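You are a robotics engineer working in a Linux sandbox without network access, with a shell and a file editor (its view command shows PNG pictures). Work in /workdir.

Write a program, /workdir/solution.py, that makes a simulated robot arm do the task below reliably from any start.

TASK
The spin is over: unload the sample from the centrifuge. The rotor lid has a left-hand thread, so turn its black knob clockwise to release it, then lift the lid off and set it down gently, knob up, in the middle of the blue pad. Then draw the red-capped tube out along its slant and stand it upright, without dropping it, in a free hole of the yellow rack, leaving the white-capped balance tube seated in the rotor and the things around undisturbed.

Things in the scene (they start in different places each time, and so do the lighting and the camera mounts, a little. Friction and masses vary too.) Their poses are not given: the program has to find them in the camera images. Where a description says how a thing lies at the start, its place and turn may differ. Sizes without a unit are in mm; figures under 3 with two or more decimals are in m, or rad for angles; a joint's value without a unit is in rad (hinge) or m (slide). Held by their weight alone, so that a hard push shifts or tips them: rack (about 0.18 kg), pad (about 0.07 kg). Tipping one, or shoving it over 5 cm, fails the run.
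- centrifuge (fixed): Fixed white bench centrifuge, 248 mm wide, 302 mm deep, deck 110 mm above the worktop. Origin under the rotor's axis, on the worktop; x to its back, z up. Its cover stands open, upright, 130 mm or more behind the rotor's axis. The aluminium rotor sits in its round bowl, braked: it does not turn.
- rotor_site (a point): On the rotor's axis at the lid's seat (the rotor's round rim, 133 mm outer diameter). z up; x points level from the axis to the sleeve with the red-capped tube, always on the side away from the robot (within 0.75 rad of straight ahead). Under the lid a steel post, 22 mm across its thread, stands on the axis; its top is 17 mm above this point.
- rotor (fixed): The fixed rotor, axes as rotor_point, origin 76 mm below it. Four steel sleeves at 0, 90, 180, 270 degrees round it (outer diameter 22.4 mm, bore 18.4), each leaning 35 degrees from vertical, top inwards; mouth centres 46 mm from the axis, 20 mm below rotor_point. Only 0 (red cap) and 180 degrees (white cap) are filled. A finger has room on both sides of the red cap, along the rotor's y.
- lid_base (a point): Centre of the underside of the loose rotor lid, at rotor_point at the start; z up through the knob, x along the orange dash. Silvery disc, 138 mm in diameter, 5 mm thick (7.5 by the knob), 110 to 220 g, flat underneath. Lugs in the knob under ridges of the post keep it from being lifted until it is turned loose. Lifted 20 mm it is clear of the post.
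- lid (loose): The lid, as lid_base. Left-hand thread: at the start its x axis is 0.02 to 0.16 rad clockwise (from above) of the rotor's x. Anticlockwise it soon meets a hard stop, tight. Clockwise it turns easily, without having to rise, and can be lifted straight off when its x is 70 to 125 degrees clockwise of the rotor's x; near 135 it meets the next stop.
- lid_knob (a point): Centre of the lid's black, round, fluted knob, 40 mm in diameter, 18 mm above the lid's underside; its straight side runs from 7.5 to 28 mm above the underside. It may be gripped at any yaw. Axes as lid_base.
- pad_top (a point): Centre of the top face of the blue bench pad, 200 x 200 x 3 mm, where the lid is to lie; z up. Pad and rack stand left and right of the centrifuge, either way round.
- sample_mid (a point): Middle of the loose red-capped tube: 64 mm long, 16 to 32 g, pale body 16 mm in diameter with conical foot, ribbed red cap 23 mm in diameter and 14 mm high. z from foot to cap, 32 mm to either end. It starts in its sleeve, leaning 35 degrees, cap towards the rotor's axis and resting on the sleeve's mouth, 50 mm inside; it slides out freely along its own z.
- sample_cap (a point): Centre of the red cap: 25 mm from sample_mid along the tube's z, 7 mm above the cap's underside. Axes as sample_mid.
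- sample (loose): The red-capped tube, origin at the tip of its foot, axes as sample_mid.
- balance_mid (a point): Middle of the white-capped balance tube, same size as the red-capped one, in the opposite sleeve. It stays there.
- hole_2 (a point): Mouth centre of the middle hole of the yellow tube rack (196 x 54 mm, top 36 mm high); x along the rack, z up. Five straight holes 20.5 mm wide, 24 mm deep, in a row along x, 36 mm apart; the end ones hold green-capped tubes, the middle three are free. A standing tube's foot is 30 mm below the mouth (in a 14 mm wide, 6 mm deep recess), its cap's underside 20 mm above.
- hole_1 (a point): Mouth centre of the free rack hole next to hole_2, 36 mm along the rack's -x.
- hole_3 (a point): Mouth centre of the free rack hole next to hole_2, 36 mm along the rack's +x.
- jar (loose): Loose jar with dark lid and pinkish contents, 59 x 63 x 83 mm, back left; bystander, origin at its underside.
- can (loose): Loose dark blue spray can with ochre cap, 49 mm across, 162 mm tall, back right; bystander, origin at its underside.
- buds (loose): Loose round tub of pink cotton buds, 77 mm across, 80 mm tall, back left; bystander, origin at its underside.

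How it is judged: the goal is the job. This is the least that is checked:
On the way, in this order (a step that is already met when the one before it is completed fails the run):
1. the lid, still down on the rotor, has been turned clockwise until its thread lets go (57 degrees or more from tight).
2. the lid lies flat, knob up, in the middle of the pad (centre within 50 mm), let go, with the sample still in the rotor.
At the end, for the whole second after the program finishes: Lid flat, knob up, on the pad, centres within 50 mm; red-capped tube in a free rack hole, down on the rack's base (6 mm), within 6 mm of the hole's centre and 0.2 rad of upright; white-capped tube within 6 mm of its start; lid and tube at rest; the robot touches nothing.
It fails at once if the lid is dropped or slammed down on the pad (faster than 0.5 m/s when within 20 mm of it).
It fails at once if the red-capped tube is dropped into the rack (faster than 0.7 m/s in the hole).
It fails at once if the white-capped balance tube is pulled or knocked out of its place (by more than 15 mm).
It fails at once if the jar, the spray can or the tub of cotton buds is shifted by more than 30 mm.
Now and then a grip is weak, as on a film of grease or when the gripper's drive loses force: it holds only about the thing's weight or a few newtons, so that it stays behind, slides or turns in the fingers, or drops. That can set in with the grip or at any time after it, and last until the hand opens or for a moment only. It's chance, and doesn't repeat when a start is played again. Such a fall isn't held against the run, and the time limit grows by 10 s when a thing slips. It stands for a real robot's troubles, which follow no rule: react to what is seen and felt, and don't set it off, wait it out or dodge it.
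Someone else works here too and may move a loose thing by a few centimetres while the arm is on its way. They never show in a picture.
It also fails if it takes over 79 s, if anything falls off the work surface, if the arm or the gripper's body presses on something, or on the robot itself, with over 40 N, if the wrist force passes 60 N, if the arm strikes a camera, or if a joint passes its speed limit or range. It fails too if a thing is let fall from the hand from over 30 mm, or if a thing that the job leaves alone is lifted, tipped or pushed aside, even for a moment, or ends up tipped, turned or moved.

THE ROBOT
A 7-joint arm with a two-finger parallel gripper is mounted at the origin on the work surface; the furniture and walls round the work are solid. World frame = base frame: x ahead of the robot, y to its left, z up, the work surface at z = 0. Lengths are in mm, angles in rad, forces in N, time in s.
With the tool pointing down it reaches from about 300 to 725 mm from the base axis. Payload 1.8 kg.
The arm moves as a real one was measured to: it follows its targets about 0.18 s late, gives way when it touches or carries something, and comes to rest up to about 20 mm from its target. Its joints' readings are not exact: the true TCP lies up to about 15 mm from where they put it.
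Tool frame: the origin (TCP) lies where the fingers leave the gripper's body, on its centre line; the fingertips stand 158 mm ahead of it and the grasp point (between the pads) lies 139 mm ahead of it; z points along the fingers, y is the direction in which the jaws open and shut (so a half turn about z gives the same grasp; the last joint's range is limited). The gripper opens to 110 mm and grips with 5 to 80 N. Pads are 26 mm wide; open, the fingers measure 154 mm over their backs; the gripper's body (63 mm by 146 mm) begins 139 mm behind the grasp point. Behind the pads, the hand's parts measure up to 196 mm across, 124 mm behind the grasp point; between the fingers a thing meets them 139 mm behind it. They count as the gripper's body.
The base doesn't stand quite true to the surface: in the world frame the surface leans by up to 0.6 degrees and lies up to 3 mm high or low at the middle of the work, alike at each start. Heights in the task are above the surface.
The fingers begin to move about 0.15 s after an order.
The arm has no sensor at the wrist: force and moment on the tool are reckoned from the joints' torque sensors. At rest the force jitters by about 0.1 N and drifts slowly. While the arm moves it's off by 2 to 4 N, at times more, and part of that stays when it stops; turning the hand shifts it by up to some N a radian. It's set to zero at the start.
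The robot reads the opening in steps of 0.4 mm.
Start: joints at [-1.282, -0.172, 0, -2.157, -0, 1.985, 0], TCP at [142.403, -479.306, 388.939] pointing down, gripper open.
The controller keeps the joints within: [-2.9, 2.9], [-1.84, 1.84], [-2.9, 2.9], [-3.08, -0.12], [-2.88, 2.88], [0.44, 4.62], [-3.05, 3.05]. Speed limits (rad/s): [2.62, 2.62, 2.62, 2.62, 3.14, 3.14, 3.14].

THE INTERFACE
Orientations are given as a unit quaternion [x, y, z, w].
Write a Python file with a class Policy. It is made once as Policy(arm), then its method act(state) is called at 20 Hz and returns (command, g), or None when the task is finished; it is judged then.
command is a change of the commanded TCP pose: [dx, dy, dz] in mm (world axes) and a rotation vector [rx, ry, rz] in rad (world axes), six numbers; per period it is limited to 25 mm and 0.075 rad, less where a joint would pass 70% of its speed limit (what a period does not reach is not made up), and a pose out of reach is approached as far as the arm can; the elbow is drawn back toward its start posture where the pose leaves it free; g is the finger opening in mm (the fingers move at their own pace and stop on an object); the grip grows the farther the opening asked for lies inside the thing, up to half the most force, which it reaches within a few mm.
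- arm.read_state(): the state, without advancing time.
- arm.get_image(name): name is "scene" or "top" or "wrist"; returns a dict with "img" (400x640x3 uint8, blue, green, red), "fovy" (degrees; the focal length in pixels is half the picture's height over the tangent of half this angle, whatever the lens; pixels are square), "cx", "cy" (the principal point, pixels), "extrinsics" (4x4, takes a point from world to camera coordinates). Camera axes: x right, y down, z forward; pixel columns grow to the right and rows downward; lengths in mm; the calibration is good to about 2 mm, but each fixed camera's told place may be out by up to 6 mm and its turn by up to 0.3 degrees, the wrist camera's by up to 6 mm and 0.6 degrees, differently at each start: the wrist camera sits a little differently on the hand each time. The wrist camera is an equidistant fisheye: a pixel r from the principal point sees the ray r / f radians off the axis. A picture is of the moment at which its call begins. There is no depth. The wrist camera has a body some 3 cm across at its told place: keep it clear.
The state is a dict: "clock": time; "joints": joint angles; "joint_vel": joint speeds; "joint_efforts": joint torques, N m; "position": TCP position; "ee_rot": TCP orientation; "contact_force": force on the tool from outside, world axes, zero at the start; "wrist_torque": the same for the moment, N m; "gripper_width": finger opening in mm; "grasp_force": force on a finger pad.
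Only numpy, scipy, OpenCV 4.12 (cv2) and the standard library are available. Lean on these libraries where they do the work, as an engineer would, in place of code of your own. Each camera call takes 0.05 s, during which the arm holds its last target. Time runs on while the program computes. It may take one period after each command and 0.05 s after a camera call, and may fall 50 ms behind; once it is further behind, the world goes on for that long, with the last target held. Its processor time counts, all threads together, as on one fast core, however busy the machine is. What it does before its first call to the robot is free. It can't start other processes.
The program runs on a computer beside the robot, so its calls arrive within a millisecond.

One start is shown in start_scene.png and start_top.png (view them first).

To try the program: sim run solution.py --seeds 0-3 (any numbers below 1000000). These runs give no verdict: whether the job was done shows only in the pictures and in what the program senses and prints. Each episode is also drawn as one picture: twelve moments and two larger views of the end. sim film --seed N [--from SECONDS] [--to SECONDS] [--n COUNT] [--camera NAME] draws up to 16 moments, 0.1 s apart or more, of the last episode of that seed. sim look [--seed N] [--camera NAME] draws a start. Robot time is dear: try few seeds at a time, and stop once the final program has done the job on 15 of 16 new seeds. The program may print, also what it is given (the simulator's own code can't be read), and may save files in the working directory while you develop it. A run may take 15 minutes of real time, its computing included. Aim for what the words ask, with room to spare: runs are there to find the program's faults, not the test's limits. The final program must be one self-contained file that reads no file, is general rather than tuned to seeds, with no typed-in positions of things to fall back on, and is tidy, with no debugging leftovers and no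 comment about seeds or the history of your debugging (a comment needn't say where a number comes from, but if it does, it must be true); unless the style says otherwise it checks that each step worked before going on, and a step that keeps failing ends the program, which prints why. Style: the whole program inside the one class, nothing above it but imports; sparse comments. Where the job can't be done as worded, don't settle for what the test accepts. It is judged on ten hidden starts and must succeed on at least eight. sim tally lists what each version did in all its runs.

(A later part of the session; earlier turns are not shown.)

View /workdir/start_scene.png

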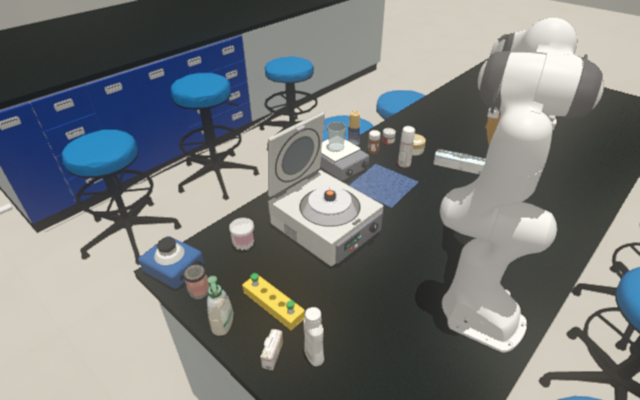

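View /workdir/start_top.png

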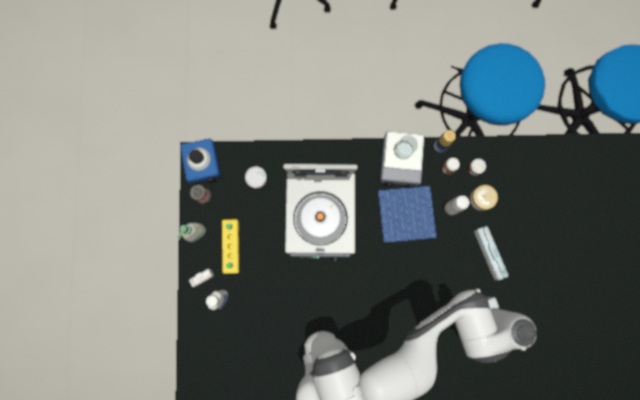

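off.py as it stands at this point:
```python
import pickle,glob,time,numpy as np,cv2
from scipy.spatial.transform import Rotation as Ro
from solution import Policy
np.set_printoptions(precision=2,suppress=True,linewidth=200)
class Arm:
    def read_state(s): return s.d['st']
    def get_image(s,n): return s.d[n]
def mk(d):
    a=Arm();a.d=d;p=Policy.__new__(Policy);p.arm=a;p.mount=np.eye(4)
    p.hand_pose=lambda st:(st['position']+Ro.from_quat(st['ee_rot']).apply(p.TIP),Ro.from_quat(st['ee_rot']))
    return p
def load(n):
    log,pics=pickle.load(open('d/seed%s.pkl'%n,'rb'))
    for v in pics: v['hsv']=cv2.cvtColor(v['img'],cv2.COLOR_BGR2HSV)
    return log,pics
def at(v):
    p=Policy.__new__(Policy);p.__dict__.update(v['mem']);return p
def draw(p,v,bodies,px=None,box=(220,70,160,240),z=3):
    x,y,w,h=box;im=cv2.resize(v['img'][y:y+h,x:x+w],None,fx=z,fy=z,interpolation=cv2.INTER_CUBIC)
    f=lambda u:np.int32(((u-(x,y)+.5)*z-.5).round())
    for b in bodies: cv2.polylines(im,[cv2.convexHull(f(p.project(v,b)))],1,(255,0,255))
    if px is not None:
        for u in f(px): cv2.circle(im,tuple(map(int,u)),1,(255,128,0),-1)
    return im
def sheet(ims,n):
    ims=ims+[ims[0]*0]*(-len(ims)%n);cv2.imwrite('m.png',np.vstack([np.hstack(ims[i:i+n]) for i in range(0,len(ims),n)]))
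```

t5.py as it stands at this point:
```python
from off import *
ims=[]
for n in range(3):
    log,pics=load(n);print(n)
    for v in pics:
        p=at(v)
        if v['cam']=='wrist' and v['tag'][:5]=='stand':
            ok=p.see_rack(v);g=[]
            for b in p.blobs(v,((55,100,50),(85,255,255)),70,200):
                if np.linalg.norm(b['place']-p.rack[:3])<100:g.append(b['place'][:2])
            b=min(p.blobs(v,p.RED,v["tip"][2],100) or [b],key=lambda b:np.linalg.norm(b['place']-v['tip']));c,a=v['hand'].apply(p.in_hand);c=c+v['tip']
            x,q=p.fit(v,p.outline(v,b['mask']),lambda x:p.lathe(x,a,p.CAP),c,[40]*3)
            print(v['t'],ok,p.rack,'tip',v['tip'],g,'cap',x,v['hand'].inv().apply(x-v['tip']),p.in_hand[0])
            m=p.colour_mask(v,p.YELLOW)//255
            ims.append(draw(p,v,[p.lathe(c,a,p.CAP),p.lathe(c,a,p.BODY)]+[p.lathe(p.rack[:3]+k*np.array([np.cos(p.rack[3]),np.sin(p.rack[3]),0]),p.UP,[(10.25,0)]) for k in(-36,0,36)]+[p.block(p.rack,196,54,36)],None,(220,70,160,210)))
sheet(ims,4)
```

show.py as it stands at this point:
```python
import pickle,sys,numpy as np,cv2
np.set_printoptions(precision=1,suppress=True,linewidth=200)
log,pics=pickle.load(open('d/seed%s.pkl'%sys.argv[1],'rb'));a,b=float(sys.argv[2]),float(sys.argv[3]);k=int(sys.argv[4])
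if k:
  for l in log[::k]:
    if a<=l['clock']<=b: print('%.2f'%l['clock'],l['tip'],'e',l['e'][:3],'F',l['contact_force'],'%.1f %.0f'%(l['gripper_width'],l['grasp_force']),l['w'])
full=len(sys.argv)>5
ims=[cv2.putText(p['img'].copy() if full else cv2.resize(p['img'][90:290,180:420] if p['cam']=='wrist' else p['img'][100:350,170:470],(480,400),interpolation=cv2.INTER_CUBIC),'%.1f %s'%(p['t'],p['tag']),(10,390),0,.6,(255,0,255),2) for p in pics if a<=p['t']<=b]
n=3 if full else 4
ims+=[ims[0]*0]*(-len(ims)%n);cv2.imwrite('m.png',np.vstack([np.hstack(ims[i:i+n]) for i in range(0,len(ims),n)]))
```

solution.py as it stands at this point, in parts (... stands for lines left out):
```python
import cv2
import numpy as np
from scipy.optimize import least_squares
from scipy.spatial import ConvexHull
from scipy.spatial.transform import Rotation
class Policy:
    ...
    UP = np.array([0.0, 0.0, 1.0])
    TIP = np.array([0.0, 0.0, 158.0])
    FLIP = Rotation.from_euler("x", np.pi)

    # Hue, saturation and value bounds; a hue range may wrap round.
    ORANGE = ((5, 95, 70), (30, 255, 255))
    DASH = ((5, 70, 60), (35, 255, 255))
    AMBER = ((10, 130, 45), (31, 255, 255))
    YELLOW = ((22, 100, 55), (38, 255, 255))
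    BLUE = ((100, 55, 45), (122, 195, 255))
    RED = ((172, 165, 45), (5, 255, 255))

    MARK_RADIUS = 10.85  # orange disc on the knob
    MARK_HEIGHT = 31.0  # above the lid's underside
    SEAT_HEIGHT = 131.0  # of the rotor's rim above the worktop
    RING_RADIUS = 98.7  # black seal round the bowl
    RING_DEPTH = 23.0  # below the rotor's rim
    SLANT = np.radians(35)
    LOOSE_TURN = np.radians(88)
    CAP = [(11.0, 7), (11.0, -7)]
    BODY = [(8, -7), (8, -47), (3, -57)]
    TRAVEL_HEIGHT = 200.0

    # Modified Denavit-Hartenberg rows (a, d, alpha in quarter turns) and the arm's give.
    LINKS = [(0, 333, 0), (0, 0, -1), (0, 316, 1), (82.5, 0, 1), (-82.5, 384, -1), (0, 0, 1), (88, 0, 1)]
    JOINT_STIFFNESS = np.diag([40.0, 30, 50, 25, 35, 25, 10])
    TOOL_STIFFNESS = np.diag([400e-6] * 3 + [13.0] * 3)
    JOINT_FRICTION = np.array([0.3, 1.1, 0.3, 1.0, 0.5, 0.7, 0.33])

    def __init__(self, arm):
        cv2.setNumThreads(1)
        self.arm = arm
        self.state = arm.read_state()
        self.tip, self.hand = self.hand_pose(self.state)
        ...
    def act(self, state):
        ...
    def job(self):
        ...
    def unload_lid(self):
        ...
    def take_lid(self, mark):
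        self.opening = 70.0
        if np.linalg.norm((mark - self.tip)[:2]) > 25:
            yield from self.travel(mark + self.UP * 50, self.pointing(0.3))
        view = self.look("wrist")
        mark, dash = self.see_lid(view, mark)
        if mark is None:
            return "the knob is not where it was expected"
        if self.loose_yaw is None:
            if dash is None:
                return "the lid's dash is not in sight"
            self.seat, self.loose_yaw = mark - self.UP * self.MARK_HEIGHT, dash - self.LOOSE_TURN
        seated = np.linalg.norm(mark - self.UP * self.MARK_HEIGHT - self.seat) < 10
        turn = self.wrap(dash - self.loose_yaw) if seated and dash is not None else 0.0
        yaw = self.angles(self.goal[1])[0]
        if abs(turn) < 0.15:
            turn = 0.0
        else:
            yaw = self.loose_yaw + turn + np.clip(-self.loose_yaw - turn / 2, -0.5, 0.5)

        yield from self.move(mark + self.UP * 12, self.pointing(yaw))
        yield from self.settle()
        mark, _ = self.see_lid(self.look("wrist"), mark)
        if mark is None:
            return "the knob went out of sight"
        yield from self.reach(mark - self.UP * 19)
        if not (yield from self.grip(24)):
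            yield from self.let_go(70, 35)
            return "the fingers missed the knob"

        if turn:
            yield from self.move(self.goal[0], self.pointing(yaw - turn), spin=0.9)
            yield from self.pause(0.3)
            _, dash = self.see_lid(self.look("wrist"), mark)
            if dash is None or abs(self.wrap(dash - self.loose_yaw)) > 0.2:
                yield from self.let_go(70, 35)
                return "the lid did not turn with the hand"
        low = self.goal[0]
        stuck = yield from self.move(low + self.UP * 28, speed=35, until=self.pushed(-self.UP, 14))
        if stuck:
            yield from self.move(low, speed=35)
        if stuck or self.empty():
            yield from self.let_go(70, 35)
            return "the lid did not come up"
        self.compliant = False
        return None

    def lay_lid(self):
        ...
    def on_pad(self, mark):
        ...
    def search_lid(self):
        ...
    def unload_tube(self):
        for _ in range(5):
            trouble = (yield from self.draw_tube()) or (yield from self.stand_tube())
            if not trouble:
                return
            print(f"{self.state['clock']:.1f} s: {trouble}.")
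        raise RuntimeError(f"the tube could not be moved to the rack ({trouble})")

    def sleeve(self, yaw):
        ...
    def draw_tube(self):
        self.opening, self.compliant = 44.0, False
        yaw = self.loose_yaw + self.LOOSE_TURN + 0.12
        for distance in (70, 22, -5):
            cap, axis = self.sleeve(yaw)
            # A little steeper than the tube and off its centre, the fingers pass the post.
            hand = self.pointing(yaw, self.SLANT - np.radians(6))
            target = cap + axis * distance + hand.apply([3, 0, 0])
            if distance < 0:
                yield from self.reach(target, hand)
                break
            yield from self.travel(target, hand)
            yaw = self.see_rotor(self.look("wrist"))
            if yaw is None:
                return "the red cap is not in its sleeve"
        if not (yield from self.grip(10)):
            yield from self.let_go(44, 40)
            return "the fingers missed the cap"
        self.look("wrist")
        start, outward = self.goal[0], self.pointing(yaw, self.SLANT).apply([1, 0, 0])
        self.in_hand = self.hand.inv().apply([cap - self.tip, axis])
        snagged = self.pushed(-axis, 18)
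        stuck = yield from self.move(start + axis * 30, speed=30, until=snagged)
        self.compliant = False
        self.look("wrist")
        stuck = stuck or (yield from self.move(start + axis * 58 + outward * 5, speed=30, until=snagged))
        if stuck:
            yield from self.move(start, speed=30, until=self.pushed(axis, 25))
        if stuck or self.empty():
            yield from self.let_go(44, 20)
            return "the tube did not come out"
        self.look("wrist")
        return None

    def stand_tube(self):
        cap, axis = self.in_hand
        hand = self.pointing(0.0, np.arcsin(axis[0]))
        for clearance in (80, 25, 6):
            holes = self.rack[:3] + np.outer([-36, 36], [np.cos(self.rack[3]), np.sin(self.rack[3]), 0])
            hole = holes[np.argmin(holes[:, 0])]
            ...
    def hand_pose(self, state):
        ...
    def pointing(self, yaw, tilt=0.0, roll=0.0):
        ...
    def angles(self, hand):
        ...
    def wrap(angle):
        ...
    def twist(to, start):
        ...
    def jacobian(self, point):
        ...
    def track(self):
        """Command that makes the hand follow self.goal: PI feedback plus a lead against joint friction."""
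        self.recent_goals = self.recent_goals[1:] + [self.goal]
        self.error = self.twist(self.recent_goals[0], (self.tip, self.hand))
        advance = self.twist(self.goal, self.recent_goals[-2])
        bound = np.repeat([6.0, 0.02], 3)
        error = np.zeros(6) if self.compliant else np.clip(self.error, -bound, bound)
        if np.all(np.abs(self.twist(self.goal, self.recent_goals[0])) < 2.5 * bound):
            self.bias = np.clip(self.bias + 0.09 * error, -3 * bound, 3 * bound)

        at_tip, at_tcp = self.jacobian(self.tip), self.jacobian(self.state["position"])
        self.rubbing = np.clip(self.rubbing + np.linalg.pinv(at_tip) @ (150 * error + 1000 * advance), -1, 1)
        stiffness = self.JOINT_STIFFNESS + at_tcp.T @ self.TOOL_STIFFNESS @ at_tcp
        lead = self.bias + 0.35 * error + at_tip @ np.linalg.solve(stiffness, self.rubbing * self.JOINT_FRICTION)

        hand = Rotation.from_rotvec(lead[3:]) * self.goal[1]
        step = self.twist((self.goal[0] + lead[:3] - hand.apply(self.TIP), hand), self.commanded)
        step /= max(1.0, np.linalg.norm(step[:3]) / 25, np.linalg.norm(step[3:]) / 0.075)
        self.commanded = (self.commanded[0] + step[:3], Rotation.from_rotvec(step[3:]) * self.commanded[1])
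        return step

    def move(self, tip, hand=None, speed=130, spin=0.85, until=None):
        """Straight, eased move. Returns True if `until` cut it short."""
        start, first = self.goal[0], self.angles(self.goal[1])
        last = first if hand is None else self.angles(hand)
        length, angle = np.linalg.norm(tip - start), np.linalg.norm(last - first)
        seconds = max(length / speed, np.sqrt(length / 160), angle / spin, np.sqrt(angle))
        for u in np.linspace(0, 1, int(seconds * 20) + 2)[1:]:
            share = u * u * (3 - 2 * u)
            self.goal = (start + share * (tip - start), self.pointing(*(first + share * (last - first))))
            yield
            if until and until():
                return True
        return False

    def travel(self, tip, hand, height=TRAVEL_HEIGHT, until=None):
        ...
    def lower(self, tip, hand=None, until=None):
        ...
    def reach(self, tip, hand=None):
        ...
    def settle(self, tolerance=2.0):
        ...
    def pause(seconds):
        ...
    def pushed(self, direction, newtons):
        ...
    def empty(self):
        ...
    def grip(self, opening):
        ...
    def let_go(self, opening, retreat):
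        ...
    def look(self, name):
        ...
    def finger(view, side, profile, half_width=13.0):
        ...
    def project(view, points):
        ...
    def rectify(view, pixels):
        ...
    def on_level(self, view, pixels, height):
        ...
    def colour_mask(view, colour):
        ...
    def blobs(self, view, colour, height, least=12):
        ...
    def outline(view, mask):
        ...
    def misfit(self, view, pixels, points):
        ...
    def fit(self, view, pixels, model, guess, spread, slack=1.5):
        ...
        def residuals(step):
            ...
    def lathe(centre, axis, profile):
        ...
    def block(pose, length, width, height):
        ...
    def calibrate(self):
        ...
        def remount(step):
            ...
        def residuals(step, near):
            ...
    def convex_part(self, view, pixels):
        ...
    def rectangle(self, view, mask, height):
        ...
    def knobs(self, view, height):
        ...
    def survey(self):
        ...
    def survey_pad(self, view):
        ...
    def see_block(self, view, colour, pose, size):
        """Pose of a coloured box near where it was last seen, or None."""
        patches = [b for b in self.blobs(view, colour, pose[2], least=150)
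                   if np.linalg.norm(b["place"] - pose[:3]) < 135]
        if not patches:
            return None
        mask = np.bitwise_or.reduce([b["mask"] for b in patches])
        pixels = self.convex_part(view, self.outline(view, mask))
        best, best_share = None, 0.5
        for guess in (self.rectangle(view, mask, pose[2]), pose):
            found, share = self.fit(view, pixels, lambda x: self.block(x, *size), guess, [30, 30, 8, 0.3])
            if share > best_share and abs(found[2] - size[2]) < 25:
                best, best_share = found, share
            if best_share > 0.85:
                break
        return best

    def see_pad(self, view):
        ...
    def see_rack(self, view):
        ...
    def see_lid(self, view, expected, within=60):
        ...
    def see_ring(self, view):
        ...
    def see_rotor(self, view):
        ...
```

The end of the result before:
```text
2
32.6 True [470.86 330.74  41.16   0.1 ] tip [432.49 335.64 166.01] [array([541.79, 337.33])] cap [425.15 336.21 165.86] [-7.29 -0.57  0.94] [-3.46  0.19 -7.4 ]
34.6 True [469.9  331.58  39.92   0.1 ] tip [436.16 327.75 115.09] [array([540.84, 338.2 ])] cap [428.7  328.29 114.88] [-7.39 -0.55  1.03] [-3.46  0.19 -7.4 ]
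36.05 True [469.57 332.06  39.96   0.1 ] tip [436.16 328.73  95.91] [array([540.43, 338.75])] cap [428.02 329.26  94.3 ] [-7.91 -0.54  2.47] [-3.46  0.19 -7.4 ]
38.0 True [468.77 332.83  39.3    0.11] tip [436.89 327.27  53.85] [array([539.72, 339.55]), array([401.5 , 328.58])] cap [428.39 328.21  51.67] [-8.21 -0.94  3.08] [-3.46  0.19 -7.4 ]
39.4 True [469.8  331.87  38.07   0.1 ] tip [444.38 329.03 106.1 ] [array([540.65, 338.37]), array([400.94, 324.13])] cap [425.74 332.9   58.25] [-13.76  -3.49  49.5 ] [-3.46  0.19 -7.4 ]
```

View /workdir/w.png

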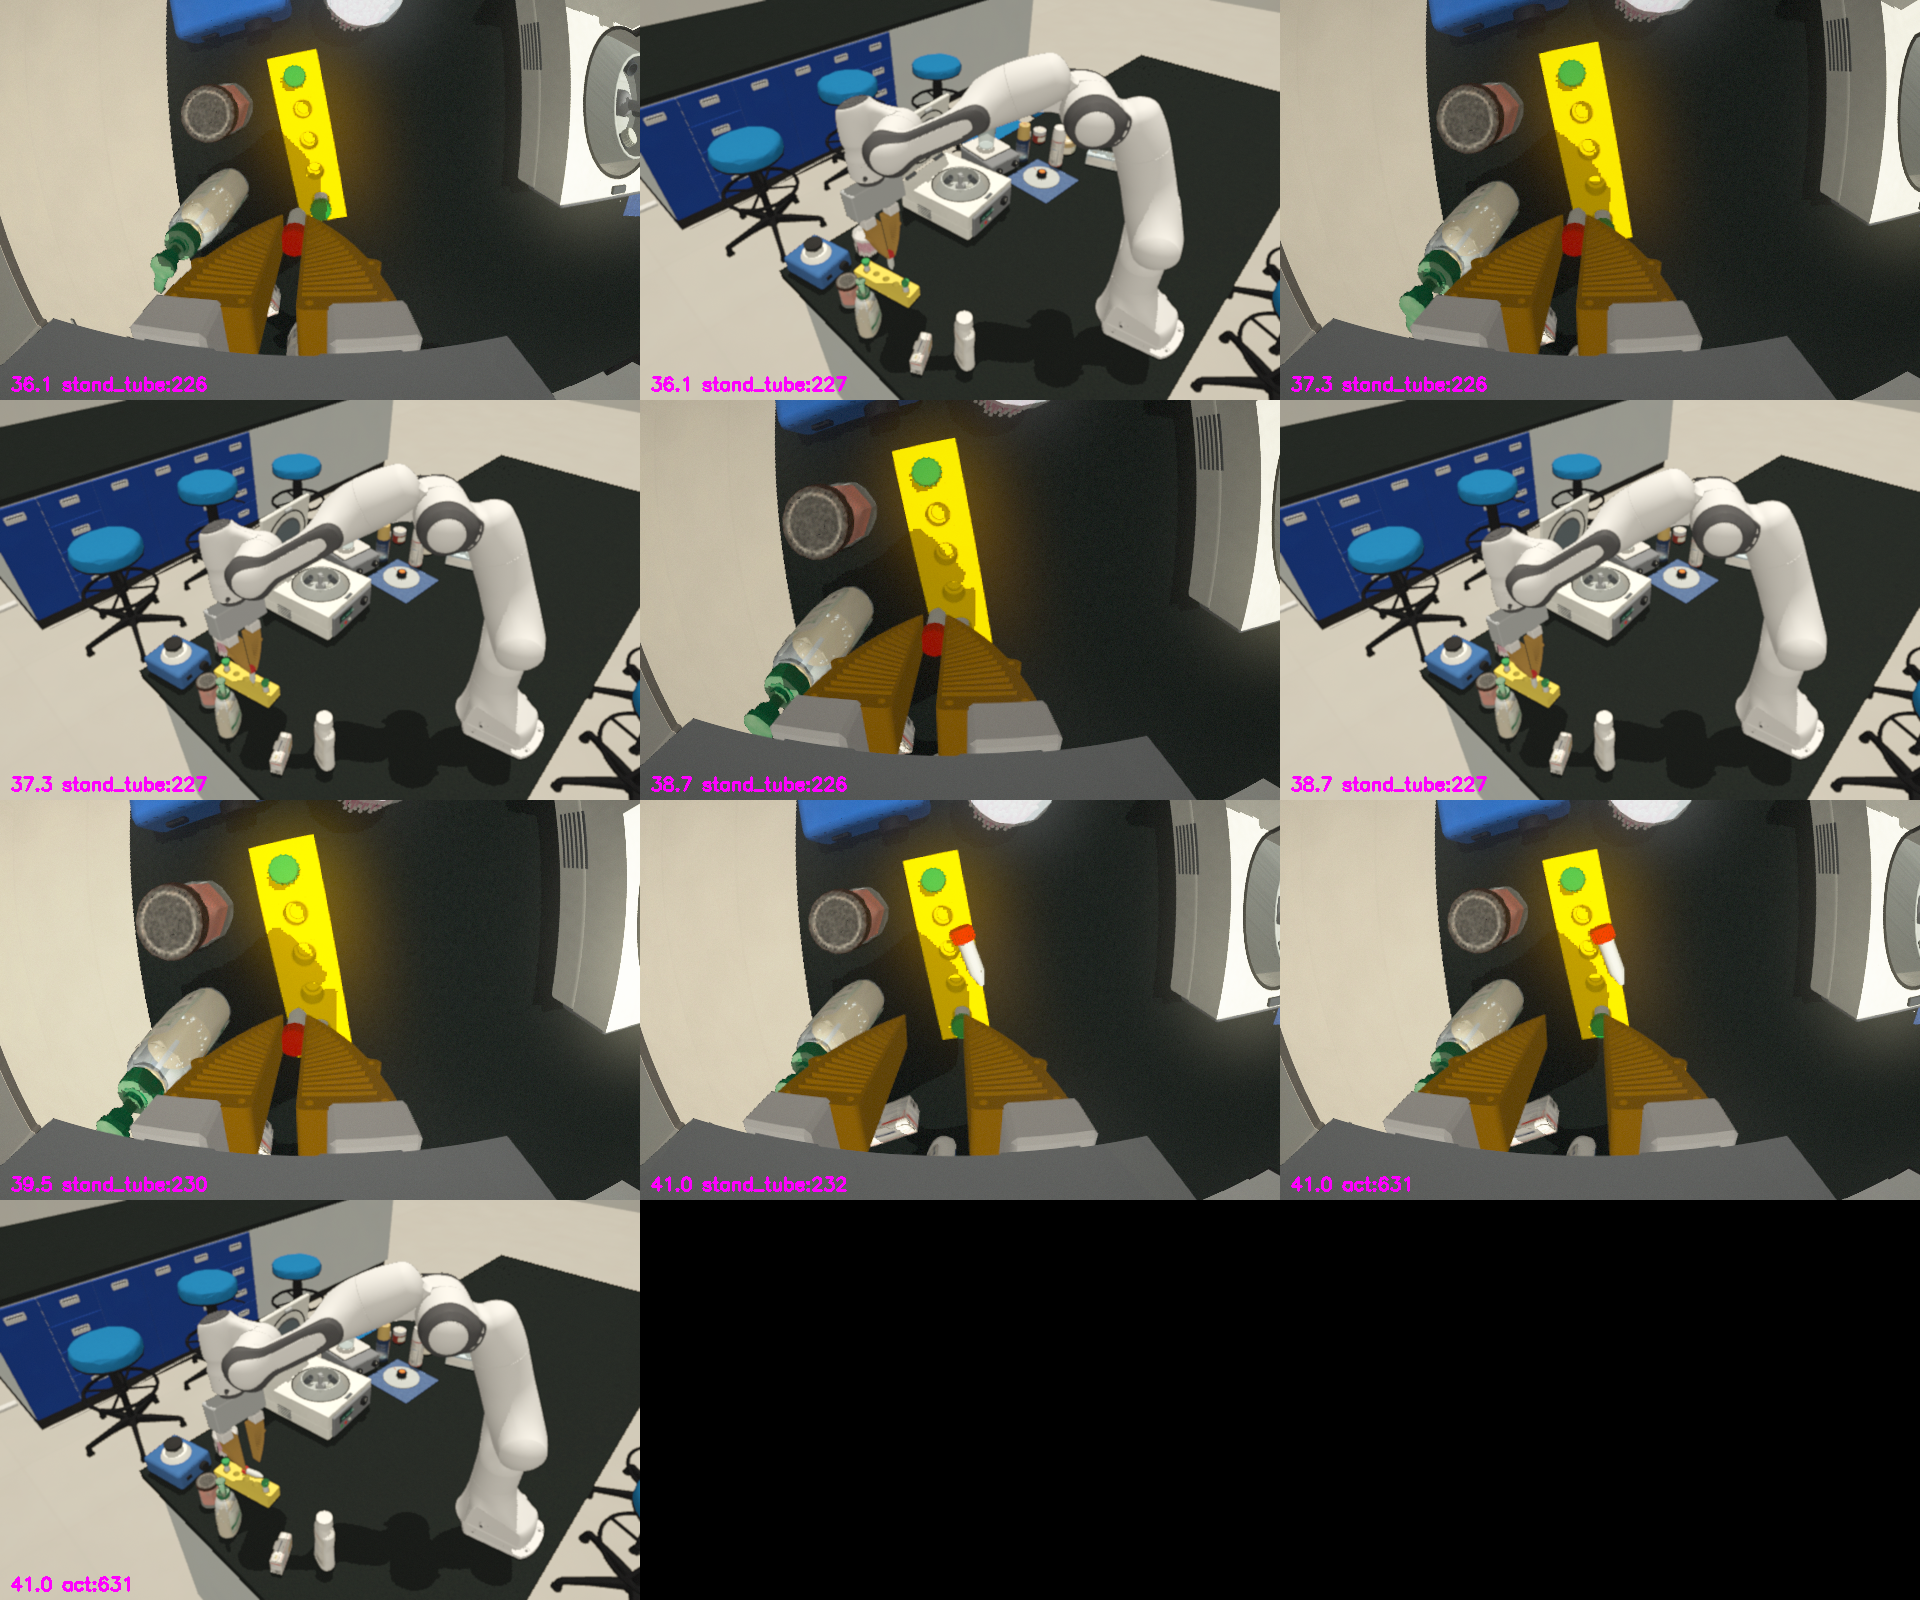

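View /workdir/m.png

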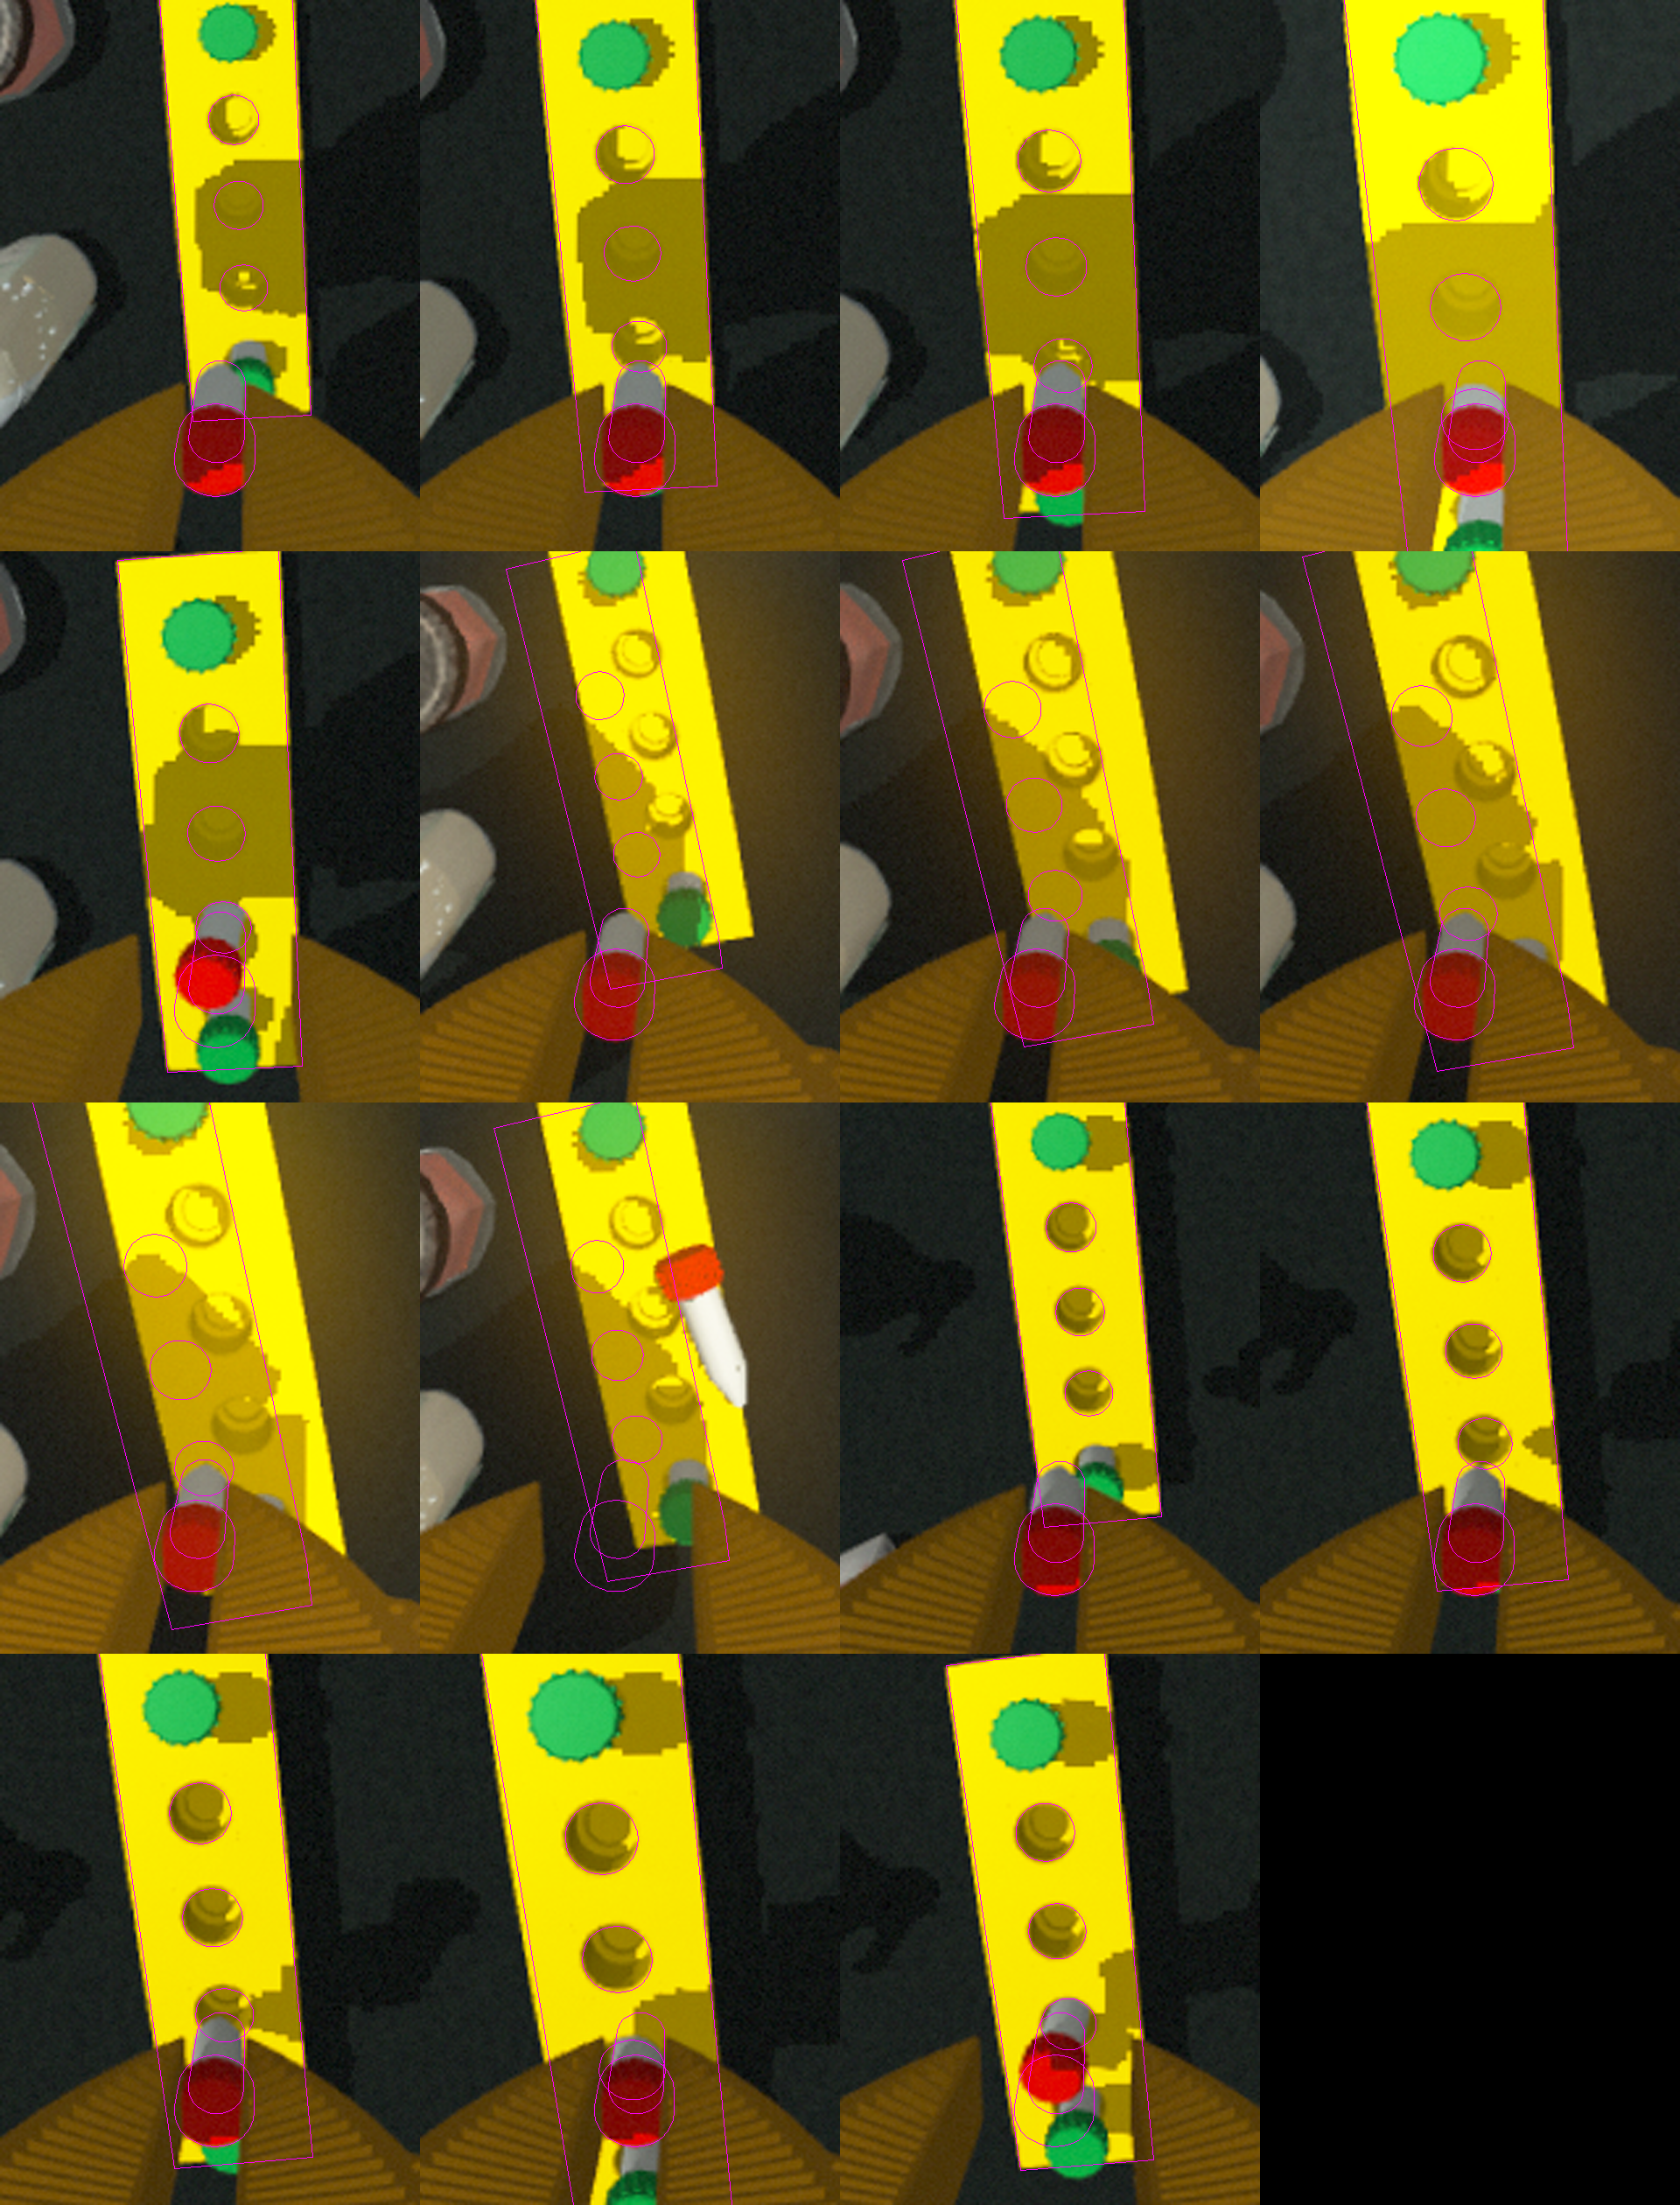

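```bash
cd /workdir; cat > ed.py <<'E'
import re
class S:
    def __init__(s): s.t=open('solution.py').read()
    def r(s,a,b):
        assert a in s.t,a
        s.t=s.t.replace(a,b)
    def f(s,name,new):
        m=re.search(r'    def %s\(.*?(?=\n    (def |@|# ----)|\Z)'%name,s.t,re.S);assert m,name
        s.t=s.t[:m.start()]+new.strip('\n')+'\n'+s.t[m.end():]
    def w(s): open('solution.py','w').write(s.t)
E
python3 - <<'E'
from ed import *
s=S()
s.r("RED = ((172, 165, 45), (5, 255, 255))","RED = ((172, 150, 45), (9, 255, 255))\n    PALE = ((0, 0, 80), (180, 85, 255))")
s.r("CAP = [(11.0, 7), (11.0, -7)]","CAP = [(10.7, 6.8), (10.7, -6.8)]")
s.r("(8, -47), (3, -57)]","(8, -44), (2, -57)]")
s.r("[0.3, 1.1, 0.3, 1.0, 0.5, 0.7, 0.33]","[0.3, 1.15, 0.3, 1.05, 0.5, 0.7, 0.33]")
s.r("""        self.error = self.twist(self.recent_goals[0], (self.tip, self.hand))
        advance = self.twist(self.goal, self.recent_goals[-2])
        bound = np.repeat([6.0, 0.02], 3)
        error = np.zeros(6) if self.compliant else np.clip(self.error, -bound, bound)
""","""        before, self.error = self.error, self.twist(self.recent_goals[0], (self.tip, self.hand))
        advance = self.twist(self.goal, self.recent_goals[-2])
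        speedup = advance - self.twist(self.recent_goals[-2], self.recent_goals[-3])
        bound = np.repeat([6.0, 0.02], 3)
        before, error = np.clip([before, self.error], -bound, bound) * (not self.compliant)
        change = error - before
""")
s.r("""        self.rubbing = np.clip(self.rubbing + np.linalg.pinv(at_tip) @ (150 * error + 1000 * advance), -1, 1)
""","""        wanted = np.linalg.pinv(at_tip) @ (150 * error + 750 * change + 1000 * advance)
        self.rubbing = np.clip(self.rubbing + wanted, -1, 1)
""")
s.r("""        lead = self.bias + 0.35 * error + at_tip""","""        lead = self.bias + 0.3 * error + change + 2.5 * np.clip(speedup, -bound / 2, bound / 2)
        lead += at_tip""")
s.r("self.bias + 0.09 * error","self.bias + 0.08 * error")
s.r("u * u * (3 - 2 * u)","u ** 3 * (10 - 15 * u + 6 * u * u)")
s.r("np.sqrt(length / 160)","np.sqrt(length / 110)")
s.r("spin=0.85","spin=0.75");s.r(", spin=0.9","");s.r("speed=270","speed=245")
s.r("(70, 22, -5)","(70, 22, -3.5)")
s.r("""        pixels = self.convex_part(view, self.outline(view, mask))
""","""        # Glare spreads the colour over the worktop, but only weakly and without sharp edges.
        chroma = np.ptp(view["img"], axis=2)
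        strong = np.percentile(chroma[mask > 0], 90)
        mask = cv2.morphologyEx(mask * (chroma > 0.3 * strong), cv2.MORPH_OPEN, np.ones((3, 3), np.uint8))
        if not mask.any():
            return None
        near = cv2.dilate(mask, None) > cv2.dilate(view["hidden"], None, iterations=2)
        edges = cv2.Canny(cv2.resize(chroma, None, fx=3, fy=3, interpolation=cv2.INTER_CUBIC),
                          0.35 * strong, 0.6 * strong, L2gradient=True)
        pixels = (np.argwhere(edges & cv2.resize(np.uint8(near), edges.shape[::-1]))[:, ::-1] - 1) / 3
        pixels = self.convex_part(view, pixels)
        pixels = pixels[::len(pixels) // 300 + 1]
""")
s.f("stand_tube",'''
    def holes(self):
        """The free holes, the one nearest the robot (and farthest from the open cover) first."""
        along = np.array([np.cos(self.rack[3]), np.sin(self.rack[3]), 0])
        return self.rack[:3] + np.outer([-36, 0, 36], along * np.sign(along[0]))

    def over_hole(self, clearance):
        """Pose of the hand that holds the tube upright, its foot this far above the hole's mouth."""
        cap, axis = self.in_hand
        hand = self.pointing(0.0, np.arctan2(axis[0], -axis[2]))
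        return self.holes()[0] + self.UP * clearance - hand.apply(cap - 57 * axis), hand

    def stand_tube(self):
        yield from self.travel(*self.over_hole(80), height=230, until=self.empty)
        seen = self.see_rack(self.look("wrist"))
        for attempt in range(4):
            for clearance in (24, 8):
                if seen and not self.empty():
                    yield from self.lower(*self.over_hole(clearance), until=self.empty)
                if self.empty():
                    return "the tube slipped out of the hand"
                view = self.look("wrist")
                seen = self.see_rack(view)
                self.see_held_tube(view)
            if not seen:
                yield from self.travel(*self.over_hole(110 + 15 * attempt))
                continue
            yield from self.lower(*self.over_hole(5), until=self.empty)
            blocked = self.pushed(self.UP, 5)
            yield from self.move(*self.over_hole(-46), speed=24, until=lambda: blocked() or self.empty())
            if self.empty() or self.tip[2] < self.over_hole(-19)[0][2]:
                break
            print(f"{self.state['clock']:.1f} s: the tube did not enter the hole.")
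            yield from self.move(self.tip + self.UP * 25)
        else:
            raise RuntimeError("the tube does not enter the hole" if seen else "the rack is not in sight")
        yield from self.move(np.r_[self.goal[0][:2], self.tip[2] + 1])
        yield from self.let_go(44, 55)
        return None if self.see_racked(self.look("wrist")) else "the tube does not stand in the rack"
''')
s.t+='''
    def see_held_tube(self, view):
        """Updates how far the tube has slid and swung between the fingers."""
        def to_world(cap, swing):
            return view["tip"] + view["hand"].apply(cap), view["hand"].apply([np.sin(swing), 0, -np.cos(swing)])

        cap, axis = self.in_hand
        swing = np.arctan2(axis[0], -axis[2])
        for patch in self.blobs(view, self.RED, view["tip"][2], least=150):
            if np.linalg.norm(patch["place"] - view["tip"]) < 30:
                cap, _ = self.fit(view, self.outline(view, patch["mask"]),
                                  lambda x: self.lathe(*to_world(x, swing), self.CAP), cap * [1, 0, 1], [0.6, 0.1, 0.6])
        evidence = (self.colour_mask(view, self.PALE) > 0) - 0.5
        evidence[(view["hidden"] | cv2.dilate(self.colour_mask(view, self.RED), None)) > 0] = 0
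        trials = np.sinh(np.linspace(-3, 3, 61)) * 0.1
        scores = [self.covered(view, evidence, self.lathe(*to_world(cap, swing + t), self.BODY)) - 40 * abs(t)
                  for t in trials]
        swing += trials[np.argmax(scores)]
        self.in_hand = np.array([cap, [np.sin(swing), 0, -np.cos(swing)]])

    def covered(self, view, evidence, points):
        """Sum of the evidence inside the silhouette of a convex body."""
        inside = np.zeros_like(view["hidden"])
        cv2.fillConvexPoly(inside, cv2.convexHull(np.int32(self.project(view, points) * 16)), 1, shift=4)
        return cv2.mean(evidence, inside)[0] * cv2.countNonZero(inside)

    def see_racked(self, view):
        self.see_rack(view)
        return any(np.linalg.norm(self.holes() + self.UP * 27 - patch["place"], axis=1).min() < 11
                   for patch in self.blobs(view, self.RED, self.rack[2] + 27, least=100))
'''
s.w()
E
cat > t5.py <<'E'
from off import *
import sys
ims=[]
for n in sys.argv[1:]:
    log,pics=load(n);print(n)
    for v in pics:
        p=at(v)
        if v['cam']=='wrist' and v['tag'][:3]=='lay': print(p.see_pad(v),p.pad,p.see_lid(v,v['tip'])[0])
        if v['cam']=='wrist' and v['tag'][:5]=='stand':
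            t0=time.process_time();ok=p.see_rack(v);h=p.in_hand;t1=time.process_time();p.see_held_tube(v);t2=time.process_time()
            c,a=v['hand'].apply(p.in_hand);c=c+v['tip']
            print(v['t'],ok,p.rack,'tip',v['tip'],h[0],h[1,0].round(2),p.in_hand[0],p.in_hand[1,0].round(2),p.see_racked(v),round(t1-t0,2),round(t2-t1,2))
            ims.append(draw(p,v,[p.lathe(c,a,p.CAP),p.lathe(c,a,p.BODY)]+[p.lathe(k,p.UP,[(10.25,0)]) for k in p.holes()],None,(250,140,100,130)))
    print('lowest',min(l['tip'][2] for l in log if 'stand' in l['w'] and l['grasp_force']>5))
sheet(ims,5)
E
python3 t5.py 0 1 2; python3 show.py 1 28.5 32.5 3;python3 t5.py 0 1 2 >/dev/null
```

View /workdir/m.png

```text
0
True [ 409.88 -340.24   -0.26    0.11] [ 412.19 -325.02  169.46]
True [ 410.83 -338.05   -0.7     1.68] [ 408.25 -339.14   65.28]
True [ 410.57 -338.29   -0.59    1.68] [ 409.27 -337.98   30.59]
33.65 True [535.17 386.69  42.63   0.05] tip [494.81 392.09 167.26] [-4.18  0.28 -7.1 ] -0.11 [-4.58 -0.01 -6.74] -0.07 False 0.05 0.03
35.3 True [533.97 387.16  42.72   0.05] tip [502.43 383.78 116.6 ] [-4.18  0.28 -7.1 ] -0.11 [-5.13 -0.   -5.47] -0.08 False 0.07 0.04
36.75 True [533.69 387.46  41.9    0.05] tip [501.45 386.39  96.69] [-4.18  0.28 -7.1 ] -0.11 [-5.82 -0.01 -3.71] -0.1 False 0.06 0.04
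38.75 True [532.81 387.93  41.84   0.05] tip [501.53 385.28  55.34] [-4.18  0.28 -7.1 ] -0.11 [-5.44 -0.04 -4.71] 0.06 True 0.07 0.05
40.15 True [533.94 387.29  40.07   0.05] tip [510.43 385.33 106.28] [-4.18  0.28 -7.1 ] -0.11 [-13.12  -4.36  39.82] -0.1 True 0.07 0.06
lowest 55.34077282466569
1
True [ 517.95 -367.7     0.8     1.51] [ 511.97 -338.03  173.31]
True [ 518.79 -365.24    0.1     3.08] [ 516.52 -367.27   66.4 ]
True [ 518.5  -365.4     0.05    3.08] [ 525.48 -373.54   28.94]
36.1 True [555.52 376.07  40.5    0.18] tip [507.51 383.92 168.76] [-4.37 -0.03 -4.53] -0.1 [-5.   -0.   -4.53] -0.09 False 0.08 0.06
37.3 True [554.02 377.    41.84   0.18] tip [506.61 386.39 114.34] [-4.37 -0.03 -4.53] -0.1 [-4.99  0.   -4.52] -0.08 False 0.08 0.06
38.7 True [553.58 377.29  41.9    0.19] tip [506.63 384.64  94.77] [-4.37 -0.03 -4.53] -0.1 [-5.03 -0.   -4.51] -0.06 False 0.08 0.06
39.55 True [553.37 377.28  42.28   0.19] tip [505.03 383.66  86.9 ] [-4.37 -0.03 -4.53] -0.1 [-5.05  0.   -4.49] -0.06 False 0.09 0.05
40.95 True [554.43 376.39  42.42   0.19] tip [511.48 385.4  136.99] [-4.37 -0.03 -4.53] -0.1 [-4.37 -0.03 -4.53] 0.34 False 0.07 0.03
lowest 86.82894209622626
2
True [ 408.66 -285.19    0.11    1.61] [ 395.05 -259.16  169.71]
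True [ 409.29 -282.81   -0.78    1.61] [ 408.93 -283.99   65.59]
True [ 409.04 -283.19   -0.65    0.04] [ 408.75 -282.24   30.22]
32.6 True [470.87 330.66  42.15   0.1 ] tip [432.49 335.64 166.01] [-3.46  0.19 -7.4 ] -0.11 [-4.03 -0.01 -7.13] -0.08 False 0.07 0.06
34.6 True [469.93 331.47  41.25   0.1 ] tip [436.16 327.75 115.09] [-3.46  0.19 -7.4 ] -0.11 [-4.13 -0.   -7.02] -0.08 False 0.09 0.05
36.05 True [469.58 331.93  41.03   0.11] tip [436.16 328.73  95.91] [-3.46  0.19 -7.4 ] -0.11 [-4.79 -0.01 -5.35] -0.09 False 0.08 0.06
38.0 True [468.76 332.72  40.22   0.11] tip [436.89 327.27  53.85] [-3.46  0.19 -7.4 ] -0.11 [-4.97 -0.04 -4.97] 0.06 True 0.07 0.07
39.4 True [469.79 331.76  39.28   0.1 ] tip [444.38 329.03 106.1 ] [-3.46  0.19 -7.4 ] -0.11 [-10.    -2.99  38.76] -0.08 True 0.07 0.08
lowest 53.85108914358864
28.60 [683.8 -26.7 113.4] e [0.2 0.  2.7] F [0.6 6.3 1.1] 43.8 0 draw_tube:192/reach:325/settle:328/pause:337
28.75 [685.6 -26.5 112.2] e [-1.5 -0.2  3.7] F [-0.3  6.5  0.4] 43.8 0 draw_tube:192/reach:325/settle:328/pause:337
28.90 [685.9 -26.2 114.1] e [-1.7 -0.5  1.7] F [-0.7  7.7 -0.6] 43.8 1 draw_tube:192/reach:325/settle:332
29.05 [685.3 -26.5 115.8] e [-1.1 -0.2  0. ] F [0.4 8.2 0. ] 43.8 0 draw_tube:192/reach:325/settle:332
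29.20 [685.1 -26.7 116.9] e [-0.9 -0.  -1.1] F [ 0.8  8.7 -0. ] 43.8 0 draw_tube:192/reach:325/settle:332
29.35 [685.  -26.7 116.9] e [-0.8 -0.  -1.1] F [0.5 8.6 0.1] 43.8 0 draw_tube:192/reach:325/settle:332
29.50 [685.  -26.7 116.9] e [-0.8  0.  -1. ] F [0.7 8.8 0.5] 43.8 0 draw_tube:192/reach:325/settle:332
29.65 [684.9 -26.7 116.8] e [-0.7  0.1 -1. ] F [0.7 8.6 0.6] 43.8 0 draw_tube:192/reach:325/settle:332
29.80 [684.8 -26.8 116.7] e [-0.6  0.1 -0.9] F [0.7 8.4 0.3] 43.8 0 draw_tube:198/grip:349/pause:337
29.95 [684.7 -26.8 116.6] e [-0.5  0.2 -0.8] F [0.8 8.3 0.4] 43.8 0 draw_tube:198/grip:349/pause:337
30.10 [684.7 -26.6 116.6] e [-0.5 -0.1 -0.8] F [-1.1  7.9  2.3] 17.8 41 draw_tube:198/grip:349/pause:337
30.25 [684.7 -26.7 116.6] e [-0.5  0.  -0.8] F [-0.9  8.8  2.1] 17.8 41 draw_tube:198/grip:349/pause:337
30.40 [684.7 -26.7 116.6] e [-0.5  0.  -0.8] F [-0.8  9.   1.9] 17.8 41 draw_tube:205/move:295
30.60 [684.7 -26.7 116.7] e [-0.5  0.  -0.9] F [-0.6  9.1  1.7] 17.8 41 draw_tube:205/move:295
30.75 [684.5 -26.7 117. ] e [-1.3  0.   0.1] F [ 1.1  9.3 -0.8] 17.4 40 draw_tube:205/move:295
30.90 [683.9 -27.3 118.5] e [-3.2  0.6  2.2] F [ 0.8  8.2 -0.2] 17.4 40 draw_tube:205/move:295
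31.05 [681.7 -27.2 123. ] e [-4.2  0.5  2.5] F [-0.1  6.9  0. ] 17.4 40 draw_tube:205/move:295
31.20 [677.9 -27.  128.7] e [-4.1  0.3  2. ] F [-0.9  7.7  1. ] 17.4 40 draw_tube:205/move:295
31.35 [673.9 -27.2 134.2] e [-3.5  0.5  1.3] F [-0.5  5.8  0.7] 17.4 40 draw_tube:205/move:295
31.50 [670.7 -27.2 138.7] e [-2.8  0.5  0.3] F [-0.5  5.3  1.4] 17.4 40 draw_tube:208/move:295
31.70 [668.2 -27.4 141.5] e [-1.2  0.7 -1.1] F [-1.3  7.2  1.3] 17.4 40 draw_tube:208/move:295
31.85 [667.7 -27.5 142.4] e [-1.5  0.8 -0.3] F [-1.2  7.2  1.1] 17.4 40 draw_tube:208/move:295
32.00 [667.  -27.2 144.5] e [-2.8  0.5  2. ] F [-0.4  7.8  1. ] 17.4 40 draw_tube:208/move:295
32.15 [664.1 -27.4 149.6] e [-2.6  0.7  2.7] F [-1.   6.9  0.9] 17.4 40 draw_tube:208/move:295
32.30 [660.3 -27.7 157.4] e [-1.6  0.9  0.8] F [-0.3  6.3  2.1] 17.4 40 draw_tube:208/move:295
32.45 [656.7 -27.4 164.8] e [-0.4  0.7 -1.6] F [-0.6  7.4  3.1] 17.4 40 draw_tube:208/move:295
```

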